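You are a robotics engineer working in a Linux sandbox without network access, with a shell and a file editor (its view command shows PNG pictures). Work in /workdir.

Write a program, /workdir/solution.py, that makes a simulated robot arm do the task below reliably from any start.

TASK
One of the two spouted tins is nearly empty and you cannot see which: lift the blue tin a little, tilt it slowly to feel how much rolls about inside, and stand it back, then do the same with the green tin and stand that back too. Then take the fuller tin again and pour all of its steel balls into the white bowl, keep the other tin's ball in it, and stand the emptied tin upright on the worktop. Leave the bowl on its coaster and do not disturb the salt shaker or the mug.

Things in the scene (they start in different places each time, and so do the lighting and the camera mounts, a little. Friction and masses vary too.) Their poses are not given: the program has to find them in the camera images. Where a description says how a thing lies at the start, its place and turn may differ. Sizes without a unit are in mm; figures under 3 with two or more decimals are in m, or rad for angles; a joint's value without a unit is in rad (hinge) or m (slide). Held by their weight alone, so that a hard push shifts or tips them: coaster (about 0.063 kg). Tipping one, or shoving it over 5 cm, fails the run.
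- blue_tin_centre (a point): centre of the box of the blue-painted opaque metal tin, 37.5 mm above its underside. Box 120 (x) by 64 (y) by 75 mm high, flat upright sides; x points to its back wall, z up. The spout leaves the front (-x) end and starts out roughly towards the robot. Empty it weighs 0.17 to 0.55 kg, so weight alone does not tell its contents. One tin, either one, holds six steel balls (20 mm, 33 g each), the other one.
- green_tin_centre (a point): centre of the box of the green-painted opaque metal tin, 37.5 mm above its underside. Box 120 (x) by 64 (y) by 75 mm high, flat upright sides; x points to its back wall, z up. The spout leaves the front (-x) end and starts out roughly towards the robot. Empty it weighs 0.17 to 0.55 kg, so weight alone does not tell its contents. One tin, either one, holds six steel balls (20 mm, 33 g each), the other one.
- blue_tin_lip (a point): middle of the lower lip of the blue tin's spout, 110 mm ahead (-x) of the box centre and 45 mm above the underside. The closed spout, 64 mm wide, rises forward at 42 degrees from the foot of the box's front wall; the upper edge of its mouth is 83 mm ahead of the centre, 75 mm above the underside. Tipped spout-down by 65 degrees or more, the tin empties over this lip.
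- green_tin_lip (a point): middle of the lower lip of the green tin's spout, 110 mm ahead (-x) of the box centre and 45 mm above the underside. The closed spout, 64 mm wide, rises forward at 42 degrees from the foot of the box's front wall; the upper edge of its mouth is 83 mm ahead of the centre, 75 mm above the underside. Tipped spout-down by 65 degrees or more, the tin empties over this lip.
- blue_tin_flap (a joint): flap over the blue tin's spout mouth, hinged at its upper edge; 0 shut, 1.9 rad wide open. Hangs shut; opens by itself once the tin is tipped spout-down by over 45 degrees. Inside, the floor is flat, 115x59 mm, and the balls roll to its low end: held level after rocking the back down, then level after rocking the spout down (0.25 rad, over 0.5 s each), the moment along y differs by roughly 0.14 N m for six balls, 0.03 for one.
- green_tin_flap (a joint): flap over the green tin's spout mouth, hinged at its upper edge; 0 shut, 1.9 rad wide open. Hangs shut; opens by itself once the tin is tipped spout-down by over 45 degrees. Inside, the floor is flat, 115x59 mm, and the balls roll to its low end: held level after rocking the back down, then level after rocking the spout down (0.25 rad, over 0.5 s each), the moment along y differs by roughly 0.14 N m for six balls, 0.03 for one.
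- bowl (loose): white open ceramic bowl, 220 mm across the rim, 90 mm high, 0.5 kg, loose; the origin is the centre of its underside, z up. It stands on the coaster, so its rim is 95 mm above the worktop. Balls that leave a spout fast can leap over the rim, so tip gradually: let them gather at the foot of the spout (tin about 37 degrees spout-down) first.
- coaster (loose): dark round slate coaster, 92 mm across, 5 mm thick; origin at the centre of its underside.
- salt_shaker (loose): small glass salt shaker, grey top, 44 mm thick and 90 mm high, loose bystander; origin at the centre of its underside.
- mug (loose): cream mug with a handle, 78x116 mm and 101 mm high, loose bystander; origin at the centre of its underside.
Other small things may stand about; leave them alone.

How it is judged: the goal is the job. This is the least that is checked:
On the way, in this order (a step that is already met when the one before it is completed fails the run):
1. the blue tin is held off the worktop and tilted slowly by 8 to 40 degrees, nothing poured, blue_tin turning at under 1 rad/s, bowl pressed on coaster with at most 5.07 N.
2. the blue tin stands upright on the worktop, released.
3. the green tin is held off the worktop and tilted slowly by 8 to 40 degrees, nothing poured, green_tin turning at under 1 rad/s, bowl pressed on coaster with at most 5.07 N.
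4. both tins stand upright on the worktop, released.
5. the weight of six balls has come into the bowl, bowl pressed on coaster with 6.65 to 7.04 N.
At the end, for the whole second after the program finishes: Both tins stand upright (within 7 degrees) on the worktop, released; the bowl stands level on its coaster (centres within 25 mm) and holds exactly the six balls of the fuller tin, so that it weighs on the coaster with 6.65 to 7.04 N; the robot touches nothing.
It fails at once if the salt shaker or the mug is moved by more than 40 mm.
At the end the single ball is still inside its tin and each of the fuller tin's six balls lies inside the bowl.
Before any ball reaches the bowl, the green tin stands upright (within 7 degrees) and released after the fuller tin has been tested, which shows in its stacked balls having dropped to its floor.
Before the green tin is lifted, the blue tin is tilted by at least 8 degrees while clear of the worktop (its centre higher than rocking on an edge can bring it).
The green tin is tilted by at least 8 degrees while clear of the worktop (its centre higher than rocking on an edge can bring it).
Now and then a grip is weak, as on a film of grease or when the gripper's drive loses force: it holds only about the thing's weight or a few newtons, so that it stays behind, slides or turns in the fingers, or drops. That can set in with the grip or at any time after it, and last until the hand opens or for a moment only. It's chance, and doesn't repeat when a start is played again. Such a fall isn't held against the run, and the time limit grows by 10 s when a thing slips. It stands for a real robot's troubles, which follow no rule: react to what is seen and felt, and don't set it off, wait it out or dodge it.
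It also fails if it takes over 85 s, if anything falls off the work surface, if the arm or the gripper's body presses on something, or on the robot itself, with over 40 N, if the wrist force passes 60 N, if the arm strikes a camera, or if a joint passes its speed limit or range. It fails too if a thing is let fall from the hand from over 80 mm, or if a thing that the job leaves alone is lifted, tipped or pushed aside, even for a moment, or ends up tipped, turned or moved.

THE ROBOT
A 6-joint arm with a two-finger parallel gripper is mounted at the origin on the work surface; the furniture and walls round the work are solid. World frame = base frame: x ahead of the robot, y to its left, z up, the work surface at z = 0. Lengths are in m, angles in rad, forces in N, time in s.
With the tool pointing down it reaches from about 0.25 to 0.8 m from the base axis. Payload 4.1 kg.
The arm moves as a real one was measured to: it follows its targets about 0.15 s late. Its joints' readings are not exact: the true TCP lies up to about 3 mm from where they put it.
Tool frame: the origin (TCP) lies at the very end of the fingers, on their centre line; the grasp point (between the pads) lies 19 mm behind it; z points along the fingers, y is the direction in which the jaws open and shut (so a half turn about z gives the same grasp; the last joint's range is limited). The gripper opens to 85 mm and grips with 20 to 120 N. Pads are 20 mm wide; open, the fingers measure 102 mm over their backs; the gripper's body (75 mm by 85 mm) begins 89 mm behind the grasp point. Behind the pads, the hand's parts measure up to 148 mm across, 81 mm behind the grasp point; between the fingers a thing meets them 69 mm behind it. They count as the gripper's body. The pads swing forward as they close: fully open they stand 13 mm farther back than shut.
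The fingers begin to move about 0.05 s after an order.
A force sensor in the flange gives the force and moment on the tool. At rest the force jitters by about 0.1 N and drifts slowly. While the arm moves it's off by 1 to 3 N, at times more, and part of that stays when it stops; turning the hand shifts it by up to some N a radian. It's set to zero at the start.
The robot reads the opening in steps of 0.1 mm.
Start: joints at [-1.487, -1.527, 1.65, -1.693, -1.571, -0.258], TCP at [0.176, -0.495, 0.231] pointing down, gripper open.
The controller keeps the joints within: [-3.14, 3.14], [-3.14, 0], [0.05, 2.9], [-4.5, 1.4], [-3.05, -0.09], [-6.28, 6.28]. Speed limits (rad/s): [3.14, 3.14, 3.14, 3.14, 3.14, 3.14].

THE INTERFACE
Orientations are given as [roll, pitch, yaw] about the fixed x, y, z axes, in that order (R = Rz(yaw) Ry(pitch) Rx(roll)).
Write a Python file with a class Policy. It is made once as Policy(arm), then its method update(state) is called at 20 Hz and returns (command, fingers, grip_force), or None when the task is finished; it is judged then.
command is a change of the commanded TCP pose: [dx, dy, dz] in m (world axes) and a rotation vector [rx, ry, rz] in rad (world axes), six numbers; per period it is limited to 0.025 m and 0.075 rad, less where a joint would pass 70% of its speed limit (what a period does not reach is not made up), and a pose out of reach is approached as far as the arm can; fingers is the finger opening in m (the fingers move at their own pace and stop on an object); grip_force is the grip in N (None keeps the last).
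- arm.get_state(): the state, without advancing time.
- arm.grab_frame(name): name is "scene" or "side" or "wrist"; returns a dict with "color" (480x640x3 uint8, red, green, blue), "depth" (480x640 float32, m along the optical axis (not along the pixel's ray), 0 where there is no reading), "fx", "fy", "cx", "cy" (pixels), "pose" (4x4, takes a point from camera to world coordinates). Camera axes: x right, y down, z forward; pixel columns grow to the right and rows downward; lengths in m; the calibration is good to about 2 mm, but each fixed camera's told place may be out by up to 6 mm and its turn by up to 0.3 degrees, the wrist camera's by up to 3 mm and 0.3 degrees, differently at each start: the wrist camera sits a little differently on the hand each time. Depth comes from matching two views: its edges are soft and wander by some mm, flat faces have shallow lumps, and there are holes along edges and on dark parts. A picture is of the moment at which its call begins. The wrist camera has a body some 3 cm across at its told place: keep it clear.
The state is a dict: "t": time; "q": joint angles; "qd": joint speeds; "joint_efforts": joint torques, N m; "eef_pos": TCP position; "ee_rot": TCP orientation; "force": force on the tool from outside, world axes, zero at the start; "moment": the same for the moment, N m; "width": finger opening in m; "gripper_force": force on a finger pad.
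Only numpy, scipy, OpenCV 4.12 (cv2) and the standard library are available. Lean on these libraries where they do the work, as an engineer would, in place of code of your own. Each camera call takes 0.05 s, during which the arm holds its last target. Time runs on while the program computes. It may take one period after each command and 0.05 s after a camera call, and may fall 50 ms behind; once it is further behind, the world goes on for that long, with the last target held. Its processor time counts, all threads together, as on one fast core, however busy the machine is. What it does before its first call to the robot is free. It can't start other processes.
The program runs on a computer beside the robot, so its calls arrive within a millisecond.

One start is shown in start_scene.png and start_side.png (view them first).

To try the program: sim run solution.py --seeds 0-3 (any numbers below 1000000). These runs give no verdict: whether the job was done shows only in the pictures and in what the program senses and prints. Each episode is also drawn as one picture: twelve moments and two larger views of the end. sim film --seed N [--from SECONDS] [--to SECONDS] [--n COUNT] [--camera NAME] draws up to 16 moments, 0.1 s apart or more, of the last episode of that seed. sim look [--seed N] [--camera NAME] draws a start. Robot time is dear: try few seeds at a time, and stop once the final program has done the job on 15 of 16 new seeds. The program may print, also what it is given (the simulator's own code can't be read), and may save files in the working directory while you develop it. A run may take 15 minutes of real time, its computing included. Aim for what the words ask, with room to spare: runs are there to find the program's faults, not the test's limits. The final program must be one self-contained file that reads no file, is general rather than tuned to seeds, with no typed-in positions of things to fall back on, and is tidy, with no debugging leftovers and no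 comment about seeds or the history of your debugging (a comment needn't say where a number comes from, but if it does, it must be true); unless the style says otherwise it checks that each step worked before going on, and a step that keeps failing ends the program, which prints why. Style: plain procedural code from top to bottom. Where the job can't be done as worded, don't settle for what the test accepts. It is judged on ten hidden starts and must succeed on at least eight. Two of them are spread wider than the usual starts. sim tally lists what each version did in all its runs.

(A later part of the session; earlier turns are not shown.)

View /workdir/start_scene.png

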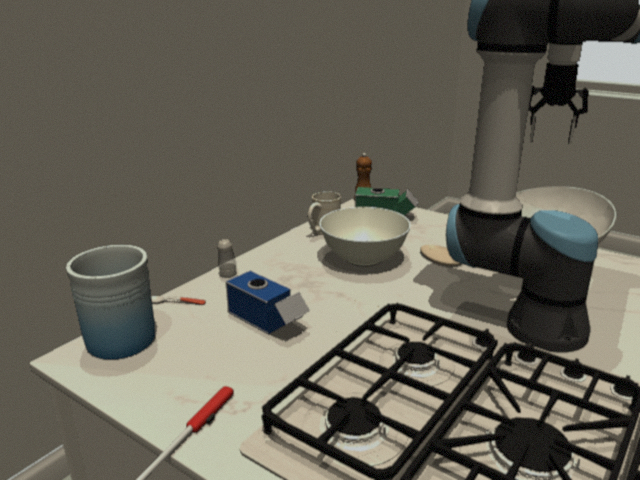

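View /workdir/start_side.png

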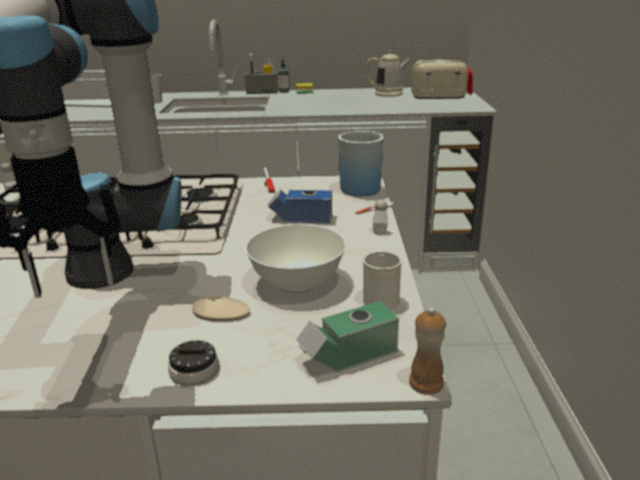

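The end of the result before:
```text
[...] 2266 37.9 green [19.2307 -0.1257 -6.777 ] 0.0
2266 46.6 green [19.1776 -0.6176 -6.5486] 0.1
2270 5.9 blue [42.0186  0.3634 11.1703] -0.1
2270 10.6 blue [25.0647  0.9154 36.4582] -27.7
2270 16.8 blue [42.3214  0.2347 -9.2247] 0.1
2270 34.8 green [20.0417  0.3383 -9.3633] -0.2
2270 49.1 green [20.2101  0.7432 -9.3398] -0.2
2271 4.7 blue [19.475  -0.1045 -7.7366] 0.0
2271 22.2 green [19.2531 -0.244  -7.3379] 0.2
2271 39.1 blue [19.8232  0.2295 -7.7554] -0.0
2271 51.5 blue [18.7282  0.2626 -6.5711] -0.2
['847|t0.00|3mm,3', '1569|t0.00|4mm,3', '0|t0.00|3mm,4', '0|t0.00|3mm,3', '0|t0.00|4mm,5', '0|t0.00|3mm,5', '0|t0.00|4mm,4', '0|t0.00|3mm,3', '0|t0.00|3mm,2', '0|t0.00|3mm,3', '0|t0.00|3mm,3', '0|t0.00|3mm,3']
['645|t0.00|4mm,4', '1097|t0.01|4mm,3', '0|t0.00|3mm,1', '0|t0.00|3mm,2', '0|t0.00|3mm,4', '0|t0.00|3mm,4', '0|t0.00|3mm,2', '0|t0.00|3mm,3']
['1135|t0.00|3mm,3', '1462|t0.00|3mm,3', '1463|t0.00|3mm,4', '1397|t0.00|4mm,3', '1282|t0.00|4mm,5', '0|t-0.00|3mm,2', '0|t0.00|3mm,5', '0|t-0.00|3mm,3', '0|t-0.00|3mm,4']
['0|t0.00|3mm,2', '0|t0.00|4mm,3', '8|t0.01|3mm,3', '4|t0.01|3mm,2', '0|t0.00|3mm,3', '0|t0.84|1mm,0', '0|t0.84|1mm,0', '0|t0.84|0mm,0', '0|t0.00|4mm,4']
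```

```bash
cd /workdir; sim run solution.py --seeds 106,200-206 | grep -v drawn
```

```text
seed 106: ran (62.86 s, 0.06 s of it while the program computed)
  peaks (forces smoothed over 0.04 s; joint_speed as a share of its limit): {'wrist_N': 12.44, 'joint_speed': 0.47}
  printed:
    12.9 s: the blue tin's contents shift by 0.036 N m
    22.4 s: the tin slipped
    35.5 s: the green tin's contents shift by 0.136 N m
    41.5 s: the grip is weak
    61.5 s: done: 6 balls from the green tin lie in the bowl
seed 200: ran (66.7 s, 0.05 s of it while the program computed)
  peaks (forces smoothed over 0.04 s; joint_speed as a share of its limit): {'wrist_N': 16.99, 'joint_speed': 0.48}
  printed:
    14.5 s: the blue tin's contents shift by 0.133 N m
    31.8 s: the green tin's contents shift by 0.041 N m
    41.4 s: the tin slipped
    65.3 s: done: 6 balls from the blue tin lie in the bowl
seed 201: ran (57.58 s, 0.23 s of it while the program computed)
  peaks (forces smoothed over 0.04 s; joint_speed as a share of its limit): {'wrist_N': 13.88, 'joint_speed': 0.45}
  printed:
    13.2 s: the blue tin's contents shift by 0.151 N m
    31.0 s: the green tin's contents shift by 0.032 N m
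    56.2 s: done: 6 balls from the blue tin lie in the bowl
seed 202: ran (74.91 s, 0.16 s of it while the program computed)
  peaks (forces smoothed over 0.04 s; joint_speed as a share of its limit): {'wrist_N': 17.23, 'joint_speed': 0.44}
  printed:
    14.6 s: the blue tin's contents shift by 0.022 N m
    32.0 s: the green tin's contents shift by 0.142 N m
    42.7 s: the tin slipped
    73.6 s: done: 6 balls from the green tin lie in the bowl
seed 203: ran (63.67 s, 0.12 s of it while the program computed)
  peaks (forces smoothed over 0.04 s; joint_speed as a share of its limit): {'wrist_N': 11.16, 'joint_speed': 0.52}
  printed:
    6.2 s: the tin slipped
    19.4 s: the blue tin's contents shift by 0.211 N m
    37.3 s: the green tin's contents shift by 0.034 N m
    62.3 s: done: 6 balls from the blue tin lie in the bowl
seed 204: ran (58.2 s, 0.05 s of it while the program computed)
  peaks (forces smoothed over 0.04 s; joint_speed as a share of its limit): {'wrist_N': 15.94, 'joint_speed': 0.46}
  printed:
    14.4 s: the blue tin's contents shift by 0.125 N m
    32.1 s: the green tin's contents shift by 0.003 N m
    56.8 s: done: 6 balls from the blue tin lie in the bowl
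seed 205: ran (57.89 s, 0.14 s of it while the program computed)
  peaks (forces smoothed over 0.04 s; joint_speed as a share of its limit): {'wrist_N': 15.38, 'joint_speed': 0.52}
  printed:
    14.4 s: the blue tin's contents shift by 0.120 N m
    32.2 s: the green tin's contents shift by 0.050 N m
    56.5 s: done: 6 balls from the blue tin lie in the bowl
seed 206: ran (65.46 s, 0.11 s of it while the program computed)
  peaks (forces smoothed over 0.04 s; joint_speed as a share of its limit): {'wrist_N': 15.31, 'joint_speed': 0.48}
  printed:
    14.4 s: the blue tin's contents shift by 0.121 N m
    25.4 s: the tin slipped
    40.5 s: the green tin's contents shift by -0.007 N m
    64.1 s: done: 6 balls from the blue tin lie in the bowl
8 run
```

```bash
cd /workdir; sim run solution.py --seeds 207-215 | grep -v drawn; python3 - <<'E'
import cv2,glob,numpy as np
ims=[];ds=[]
for s in range(200,216):
    im=cv2.imread(sorted(glob.glob(f'pics/film_*_{s}.png'))[-1]);a=im[:225,:300];b=im[450:675,900:]
    w=cv2.resize(im[675:,:600],(400,300));cv2.putText(w,str(s),(5,290),0,.9,(0,0,255),2);ims.append(w)
    d=np.vstack([cv2.resize(x[55:185,:240],(480,260)) for x in (b,cv2.convertScaleAbs(cv2.absdiff(a,b),alpha=3))]);cv2.putText(d,str(s),(5,25),0,.9,(0,0,255),2);ds.append(d)
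cv2.imwrite('m.png',np.vstack([np.hstack(ims[i:i+4]) for i in range(0,16,4)]))
cv2.imwrite('m2.png',np.vstack([np.hstack(ds[i:i+4]) for i in range(0,16,4)]))
E
```

View /workdir/m.png

View /workdir/m2.png

```text
seed 207: ran (68.88 s, 0.13 s of it while the program computed)
  peaks (forces smoothed over 0.04 s; joint_speed as a share of its limit): {'wrist_N': 14.79, 'joint_speed': 0.53}
  printed:
    14.4 s: the blue tin's contents shift by 0.028 N m
    27.7 s: the tin slipped
    42.7 s: the green tin's contents shift by 0.141 N m
    57.5 s: the tin slipped
    67.5 s: done: 6 balls from the green tin lie in the bowl
seed 208: ran (56.5 s)
  peaks (forces smoothed over 0.04 s; joint_speed as a share of its limit): {'wrist_N': 12.99, 'joint_speed': 0.5}
  printed:
    14.5 s: the blue tin's contents shift by 0.039 N m
    32.1 s: the green tin's contents shift by 0.186 N m
    55.1 s: done: 6 balls from the green tin lie in the bowl
seed 209: ran (59.5 s, 0.2 s of it while the program computed)
  peaks (forces smoothed over 0.04 s; joint_speed as a share of its limit): {'wrist_N': 17.66, 'joint_speed': 0.43}
  printed:
    13.0 s: the blue tin's contents shift by 0.017 N m
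    30.6 s: the green tin's contents shift by 0.117 N m
    36.6 s: the grip is weak
    58.1 s: done: 6 balls from the green tin lie in the bowl
seed 210: ran (56.21 s, 0.06 s of it while the program computed)
  peaks (forces smoothed over 0.04 s; joint_speed as a share of its limit): {'wrist_N': 17.68, 'joint_speed': 0.45}
  printed:
    13.1 s: the blue tin's contents shift by 0.060 N m
    30.6 s: the green tin's contents shift by 0.138 N m
    54.8 s: done: 6 balls from the green tin lie in the bowl
seed 211: ran (63.36 s, 0.06 s of it while the program computed)
  peaks (forces smoothed over 0.04 s; joint_speed as a share of its limit): {'wrist_N': 15.75, 'joint_speed': 0.52}
  printed:
    6.8 s: the tin slipped
    21.9 s: the blue tin's contents shift by 0.020 N m
    39.5 s: the green tin's contents shift by 0.144 N m
    62.0 s: done: 6 balls from the green tin lie in the bowl
seed 212: ran (57.76 s, 0.11 s of it while the program computed)
  peaks (forces smoothed over 0.04 s; joint_speed as a share of its limit): {'wrist_N': 17.47, 'joint_speed': 0.47}
  printed:
    13.5 s: the blue tin's contents shift by 0.155 N m
    30.6 s: the green tin's contents shift by 0.060 N m
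    56.4 s: done: 6 balls from the blue tin lie in the bowl
seed 213: ran (56.76 s, 0.11 s of it while the program computed)
  peaks (forces smoothed over 0.04 s; joint_speed as a share of its limit): {'wrist_N': 18.63, 'joint_speed': 0.45}
  printed:
    13.3 s: the blue tin's contents shift by 0.133 N m
    30.6 s: the green tin's contents shift by 0.036 N m
    55.4 s: done: 6 balls from the blue tin lie in the bowl
seed 214: ran (67.55 s, 0.05 s of it while the program computed)
  peaks (forces smoothed over 0.04 s; joint_speed as a share of its limit): {'wrist_N': 18.2, 'joint_speed': 0.48}
  printed:
    7.3 s: the tin slipped
    22.4 s: the blue tin's contents shift by 0.157 N m
    39.9 s: the green tin's contents shift by 0.023 N m
    66.2 s: done: 6 balls from the blue tin lie in the bowl
seed 215: ran (56.78 s, 0.12 s of it while the program computed)
  peaks (forces smoothed over 0.04 s; joint_speed as a share of its limit): {'wrist_N': 15.41, 'joint_speed': 0.44}
  printed:
    14.2 s: the blue tin's contents shift by 0.134 N m
    31.4 s: the green tin's contents shift by 0.027 N m
    55.4 s: done: 6 balls from the blue tin lie in the bowl
9 run
```

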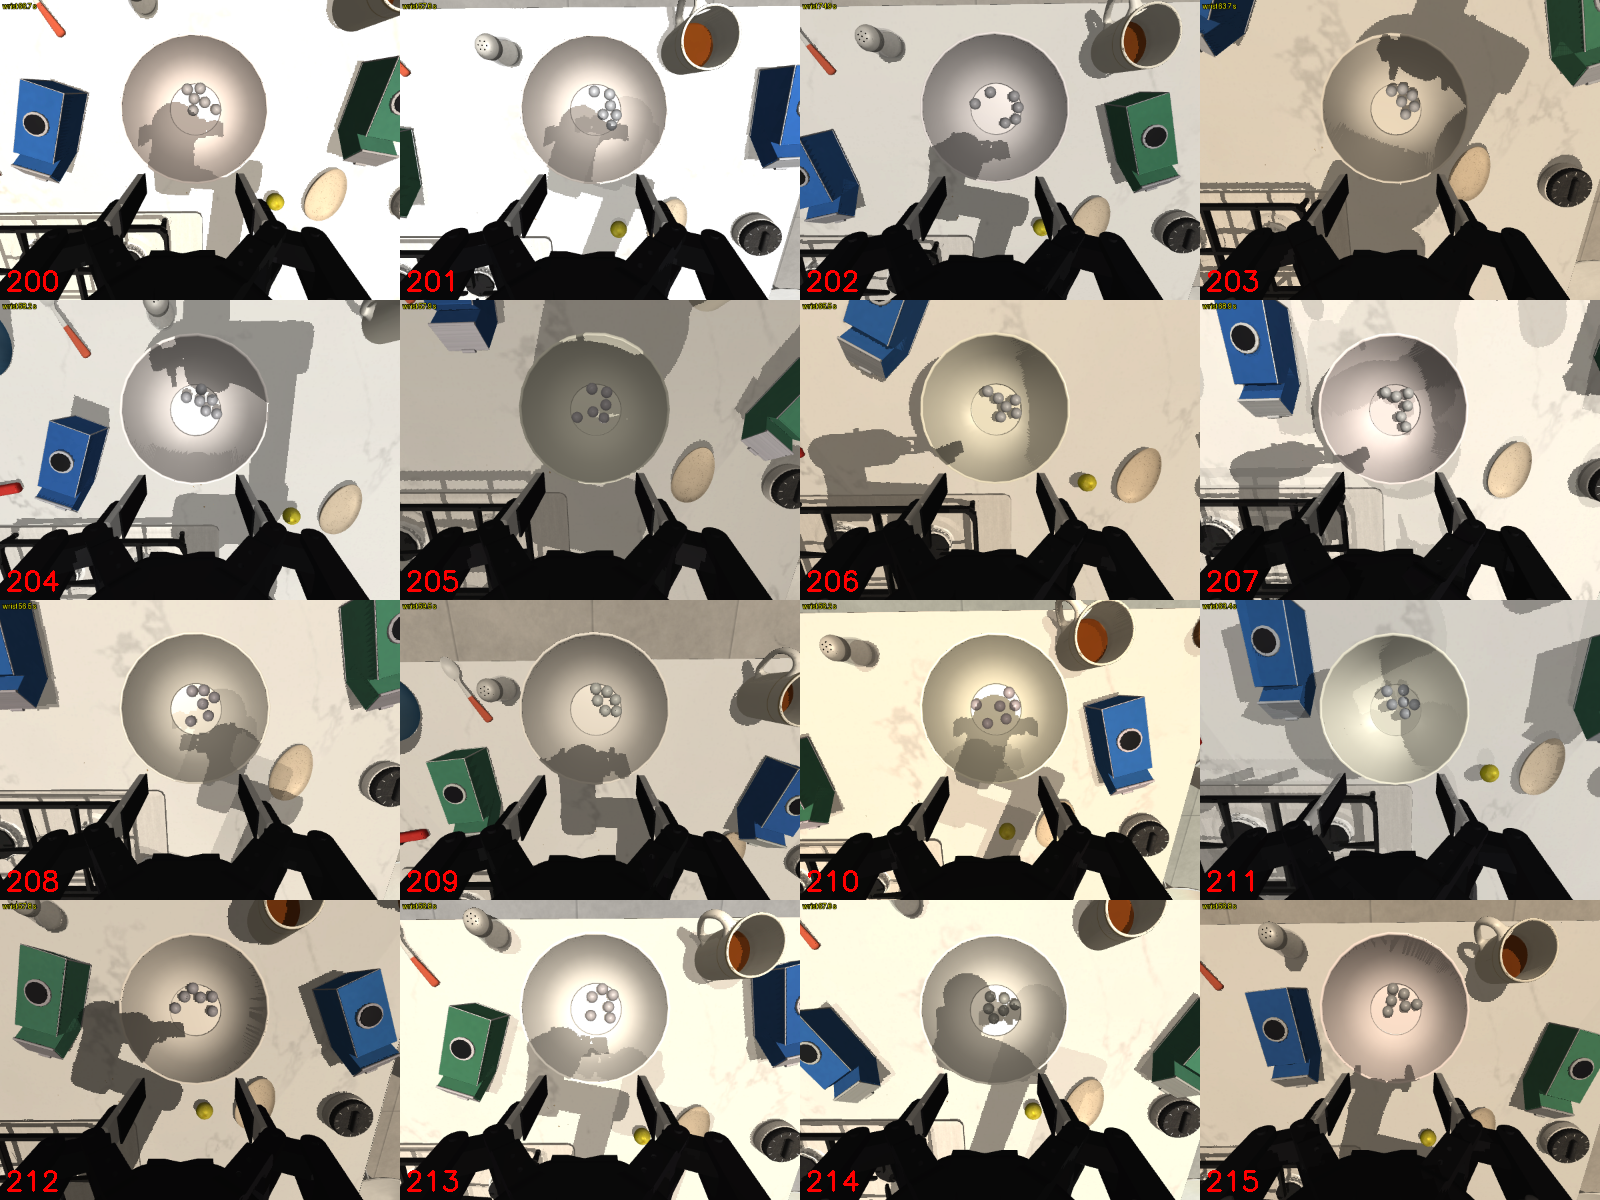

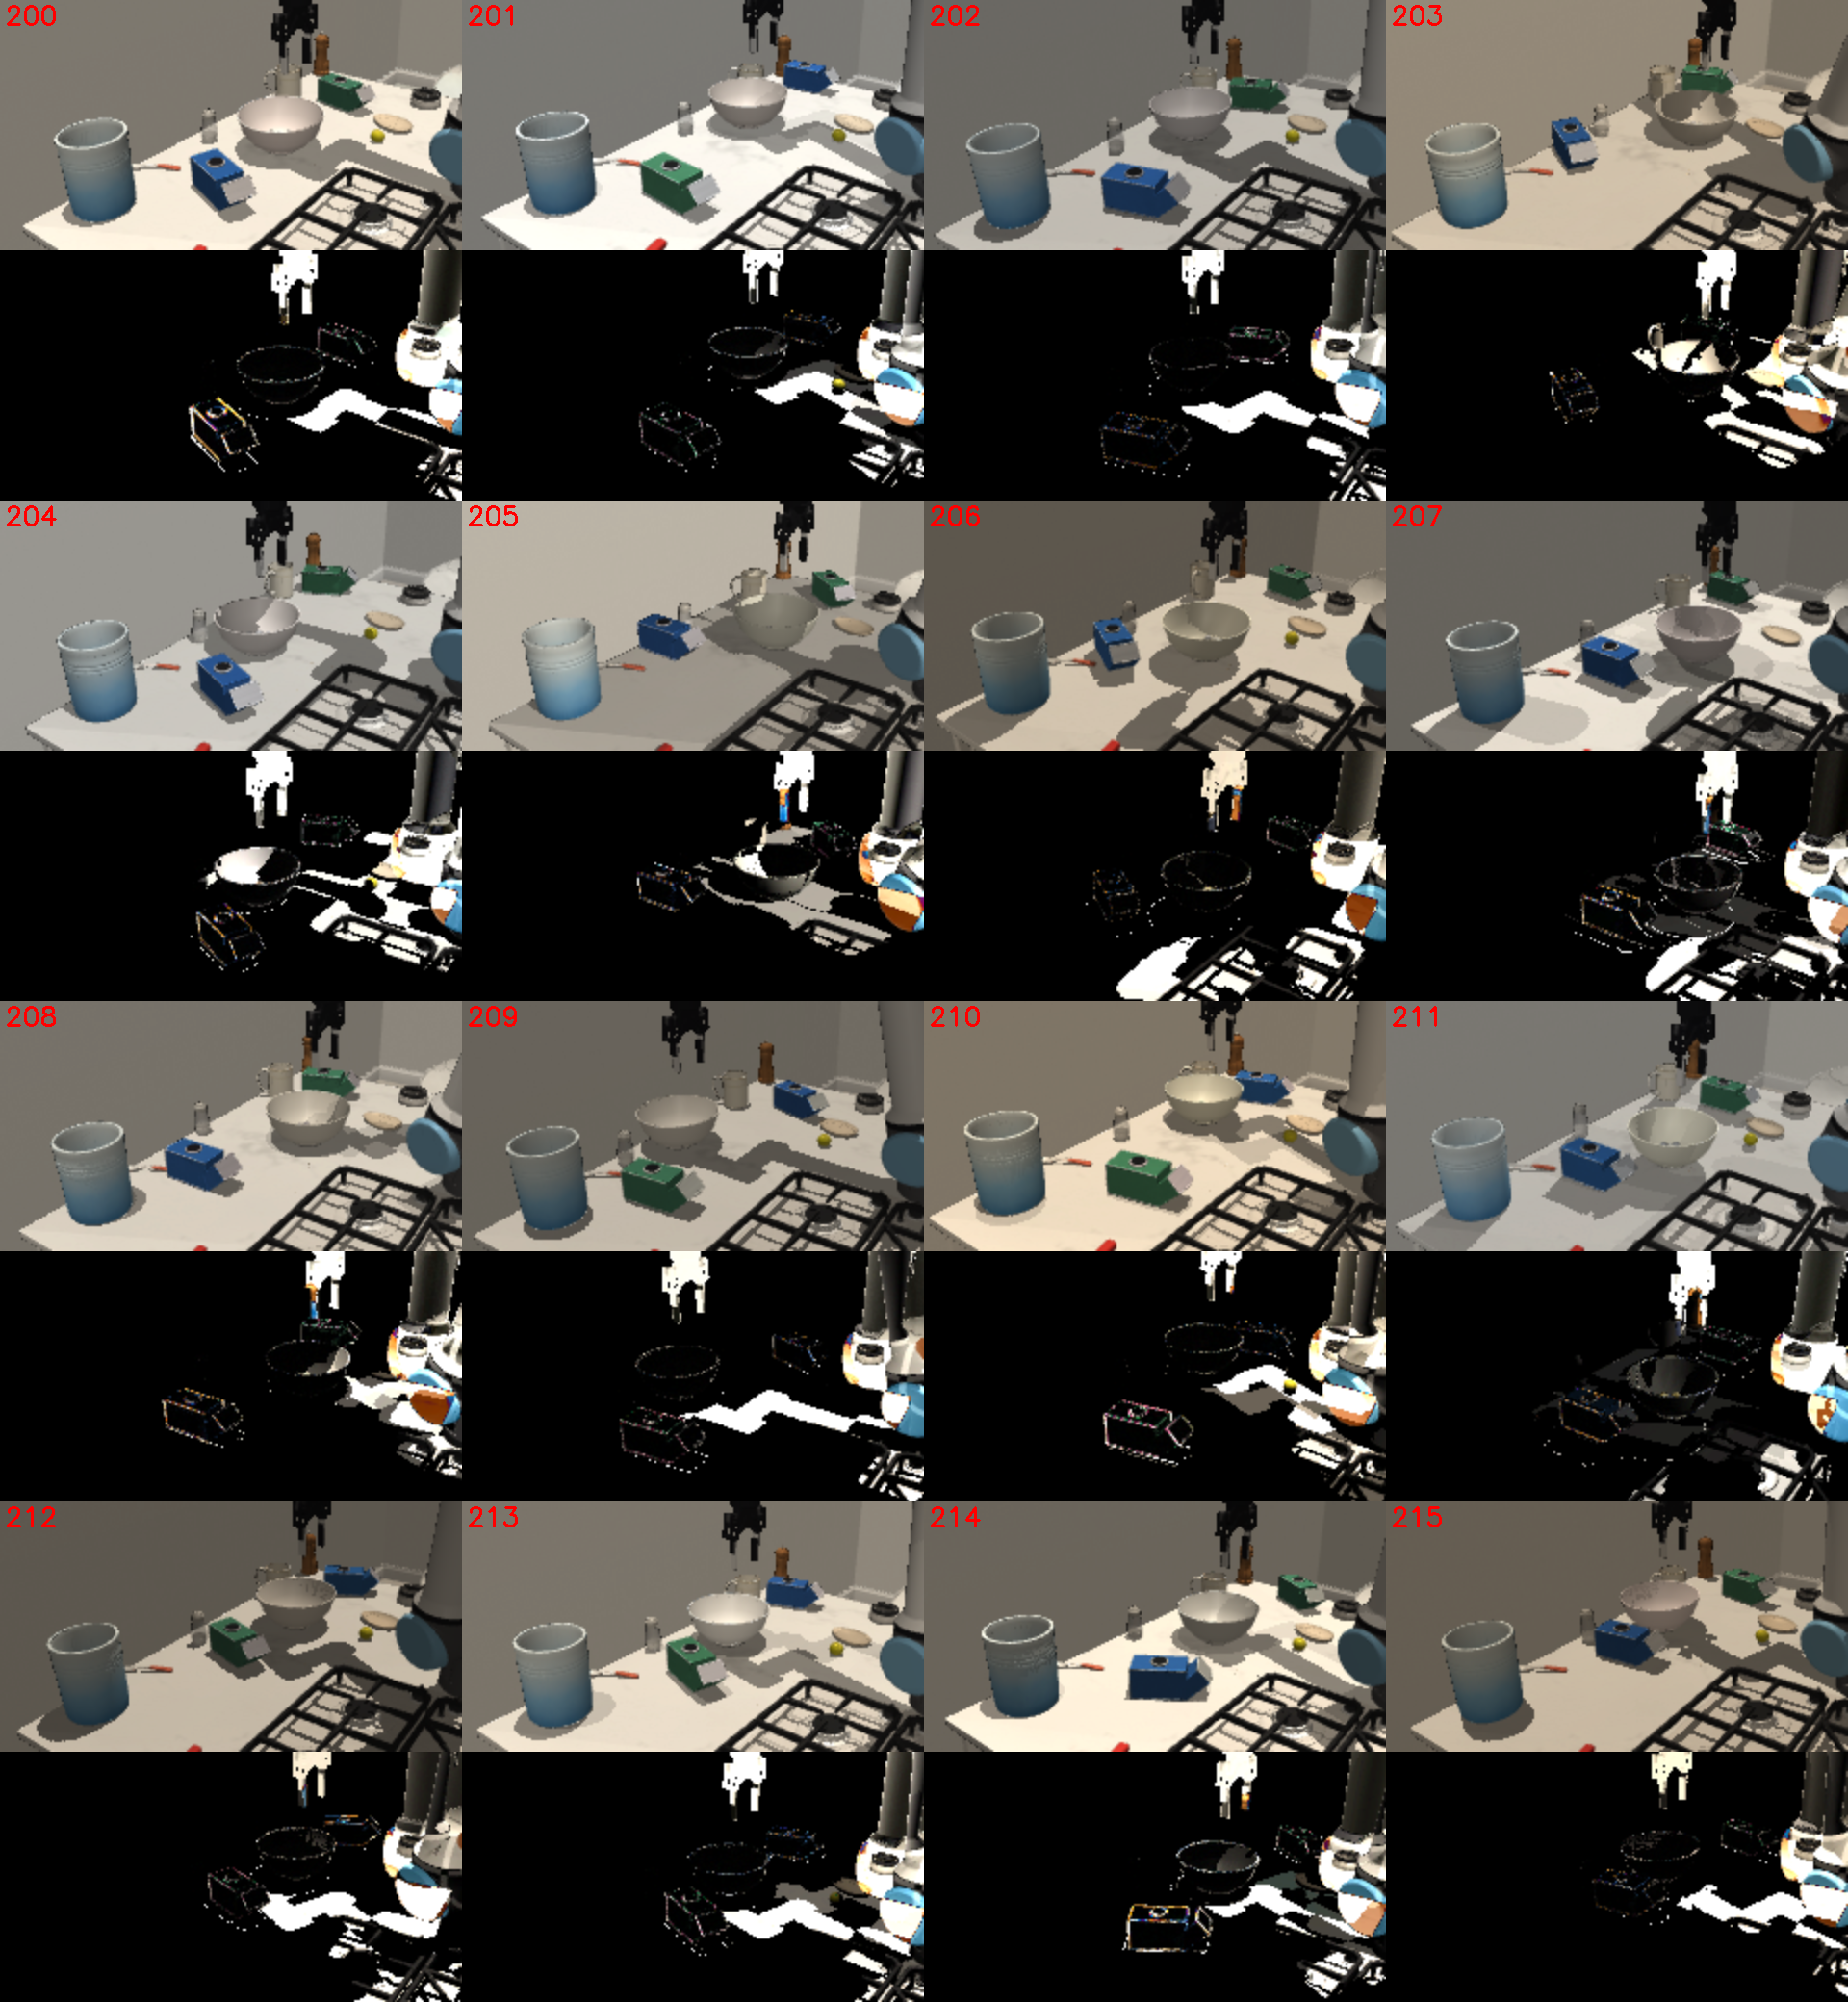

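```bash
cd /workdir; sim film --seed 202 --from 41.5 --to 52 --n 12 --camera side; sim film --seed 207 --from 56 --to 64 --n 12 --camera side; sim film --seed 203 --from 0 --to 63 --n 4 --camera side; sim tally | tail -8; grep -nE "seed|debug|pickle|open\(" solution.py; ls -t pics | head -3
```

```text
picture: /workdir/pics/part_1_202.png
picture: /workdir/pics/part_2_207.png
picture: /workdir/pics/part_3_203.png
version 15, f_A.py: 1 runs, on seeds 21; peak wrist force 19 N, highest fall 50 mm, largest shift of a thing to be left alone 296 mm
version 16, f_D.py: 1 runs, on seeds 14; peak wrist force 15 N, highest fall 32 mm, largest shift of a thing to be left alone 309 mm
version 17, f_B.py: 1 runs, on seeds 6; peak wrist force 20 N, highest fall 50 mm, largest shift of a thing to be left alone 422 mm
version 18, f_A.py: 1 runs, on seeds 2; peak wrist force 15 N, highest fall 54 mm, largest shift of a thing to be left alone 534 mm
version 19, f_C.py: 1 runs, on seeds 11; peak wrist force 14 N, highest fall 61 mm, largest shift of a thing to be left alone 456 mm
version 20, solution.py: 8 runs, on seeds 100-107; peak wrist force 18 N, highest fall 60 mm, largest shift of a thing to be left alone 386 mm
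version 21, dbg.py: 1 runs, on seeds 106; peak wrist force 1 N, highest fall 0 mm, largest shift of a thing to be left alone 0 mm
version 22, solution.py as it stands: 17 runs, on seeds 106,200-215; peak wrist force 19 N, highest fall 64 mm, largest shift of a thing to be left alone 453 mm
part_3_203.png
part_2_207.png
part_1_202.png
```

```bash
cd /workdir; sim tally
```

View /workdir/pics/part_1_202.png

View /workdir/pics/part_2_207.png

View /workdir/pics/part_3_203.png

```text
versions 1-10: 36 runs
version 11, f_D.py: 1 runs, on seeds 24; peak wrist force 16 N, highest fall 54 mm, largest shift of a thing to be left alone 403 mm
version 12, f_D.py: 1 runs, on seeds 24; peak wrist force 16 N, highest fall 97 mm, largest shift of a thing to be left alone 402 mm
version 13, f_C.py: 1 runs, on seeds 23; peak wrist force 23 N, highest fall 74 mm, largest shift of a thing to be left alone 357 mm
version 14, f_B.py: 1 runs, on seeds 22; peak wrist force 61 N, highest fall 54 mm, largest shift of a thing to be left alone 150 mm
version 15, f_A.py: 1 runs, on seeds 21; peak wrist force 19 N, highest fall 50 mm, largest shift of a thing to be left alone 296 mm
version 16, f_D.py: 1 runs, on seeds 14; peak wrist force 15 N, highest fall 32 mm, largest shift of a thing to be left alone 309 mm
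version 17, f_B.py: 1 runs, on seeds 6; peak wrist force 20 N, highest fall 50 mm, largest shift of a thing to be left alone 422 mm
version 18, f_A.py: 1 runs, on seeds 2; peak wrist force 15 N, highest fall 54 mm, largest shift of a thing to be left alone 534 mm
version 19, f_C.py: 1 runs, on seeds 11; peak wrist force 14 N, highest fall 61 mm, largest shift of a thing to be left alone 456 mm
version 20, solution.py: 8 runs, on seeds 100-107; peak wrist force 18 N, highest fall 60 mm, largest shift of a thing to be left alone 386 mm
version 21, dbg.py: 1 runs, on seeds 106; peak wrist force 1 N, highest fall 0 mm, largest shift of a thing to be left alone 0 mm
version 22, solution.py as it stands: 17 runs, on seeds 106,200-215; peak wrist force 19 N, highest fall 64 mm, largest shift of a thing to be left alone 453 mm
```

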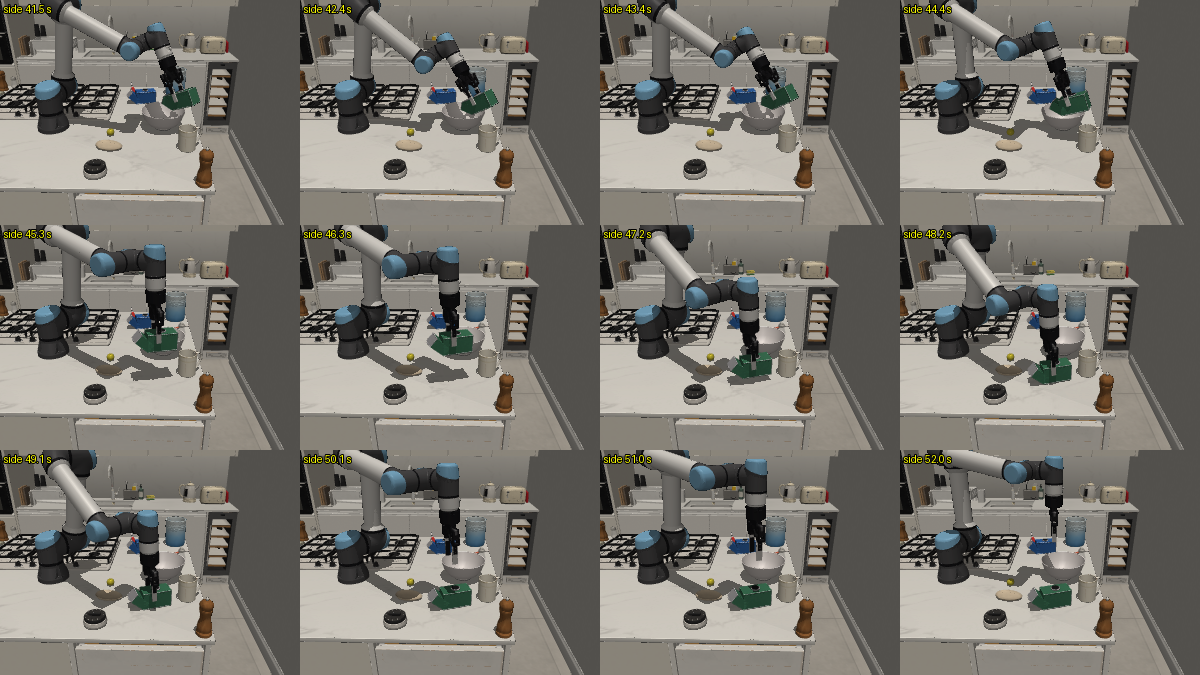

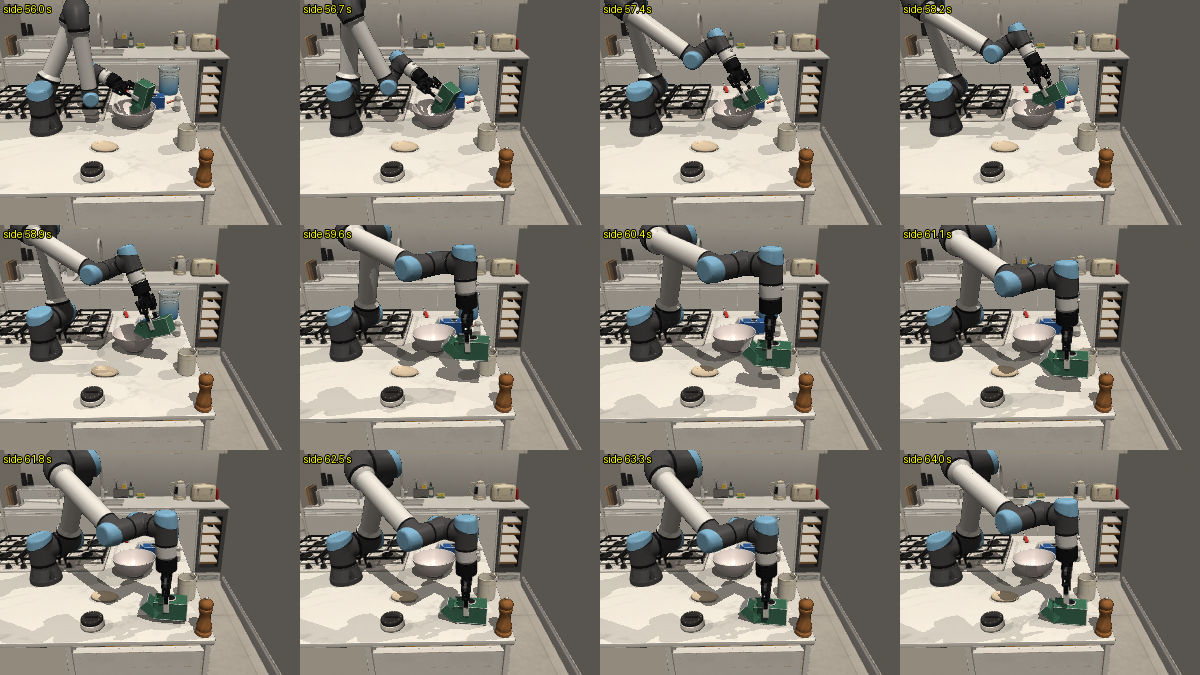

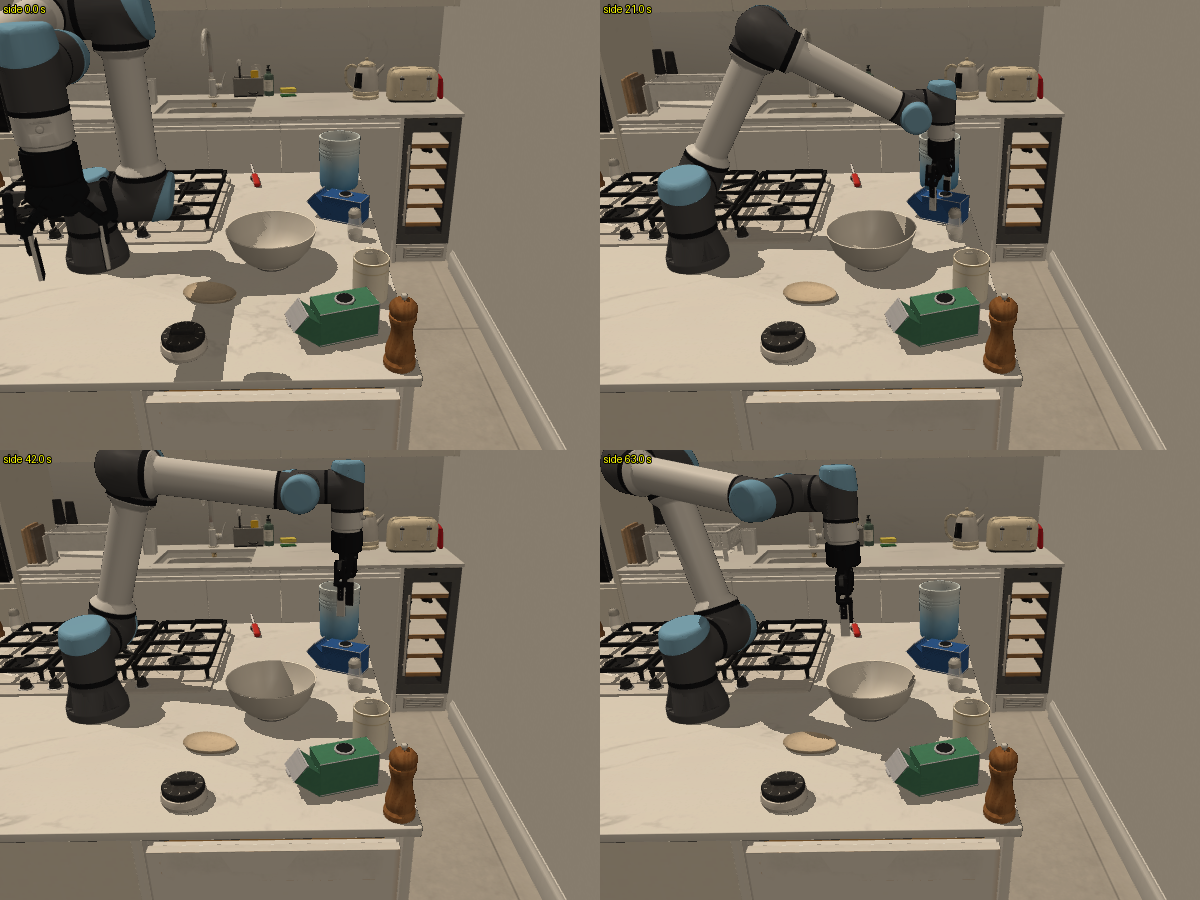

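```bash
cd /workdir; sim film --seed 203 --from 24 --to 41 --n 16 --camera wrist; sim film --seed 203 --from 0 --to 63 --n 4 --camera scene; python3 - <<'E'
import cv2,numpy as np
a=cv2.imread('pics/part_3_203.png');b=cv2.imread('pics/part_5_203.png')
o=[(0,0),(0,600),(450,0),(450,600)]
cv2.imwrite('m.png',np.vstack([np.hstack([cv2.resize(a[y+230:y+320,x+330:x+420],(450,450),interpolation=cv2.INTER_CUBIC) for y,x in o]),np.hstack([cv2.resize(b[y+160:y+260,x+240:x+340],(450,450),interpolation=cv2.INTER_CUBIC) for y,x in o])]))
E
```

View /workdir/m.png

View /workdir/pics/part_4_203.png

```text
picture: /workdir/pics/part_4_203.png
picture: /workdir/pics/part_5_203.png
```

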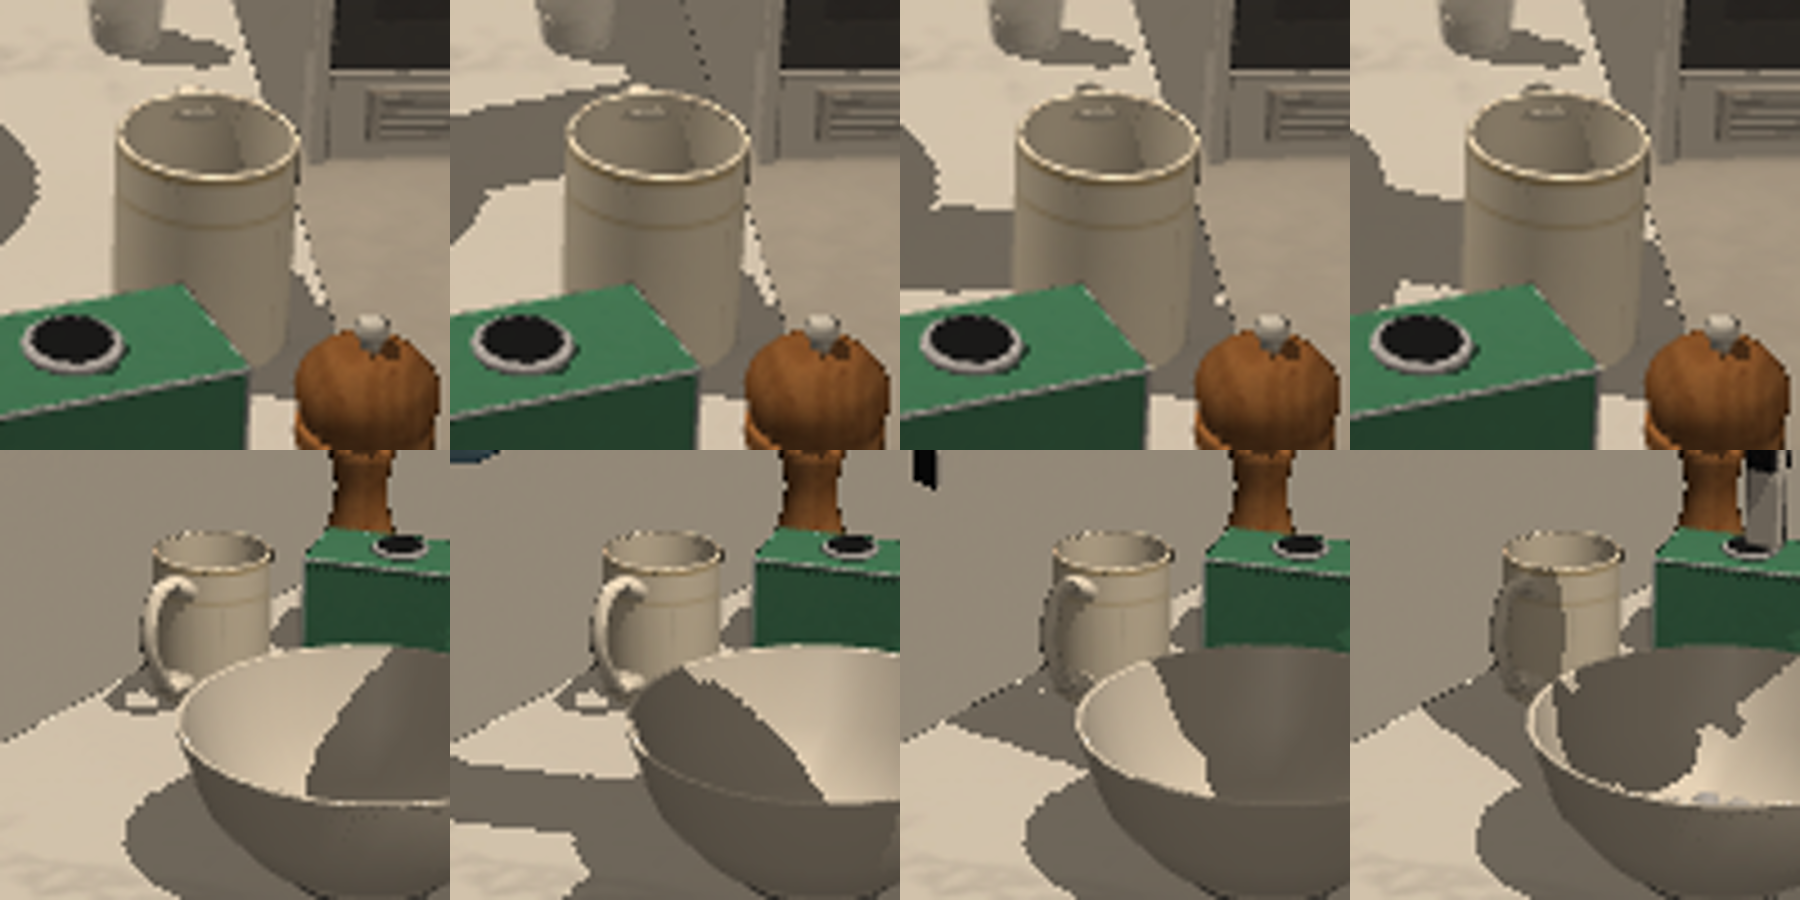

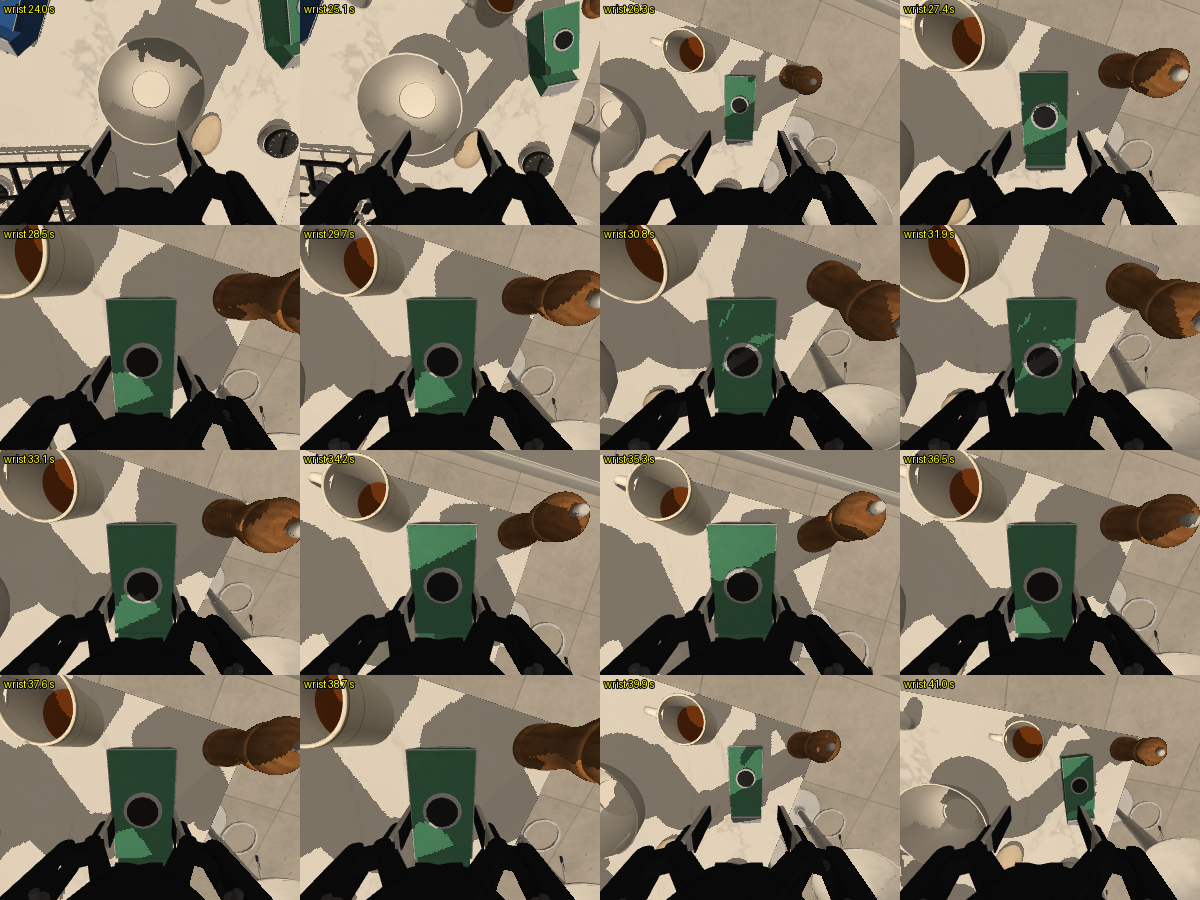

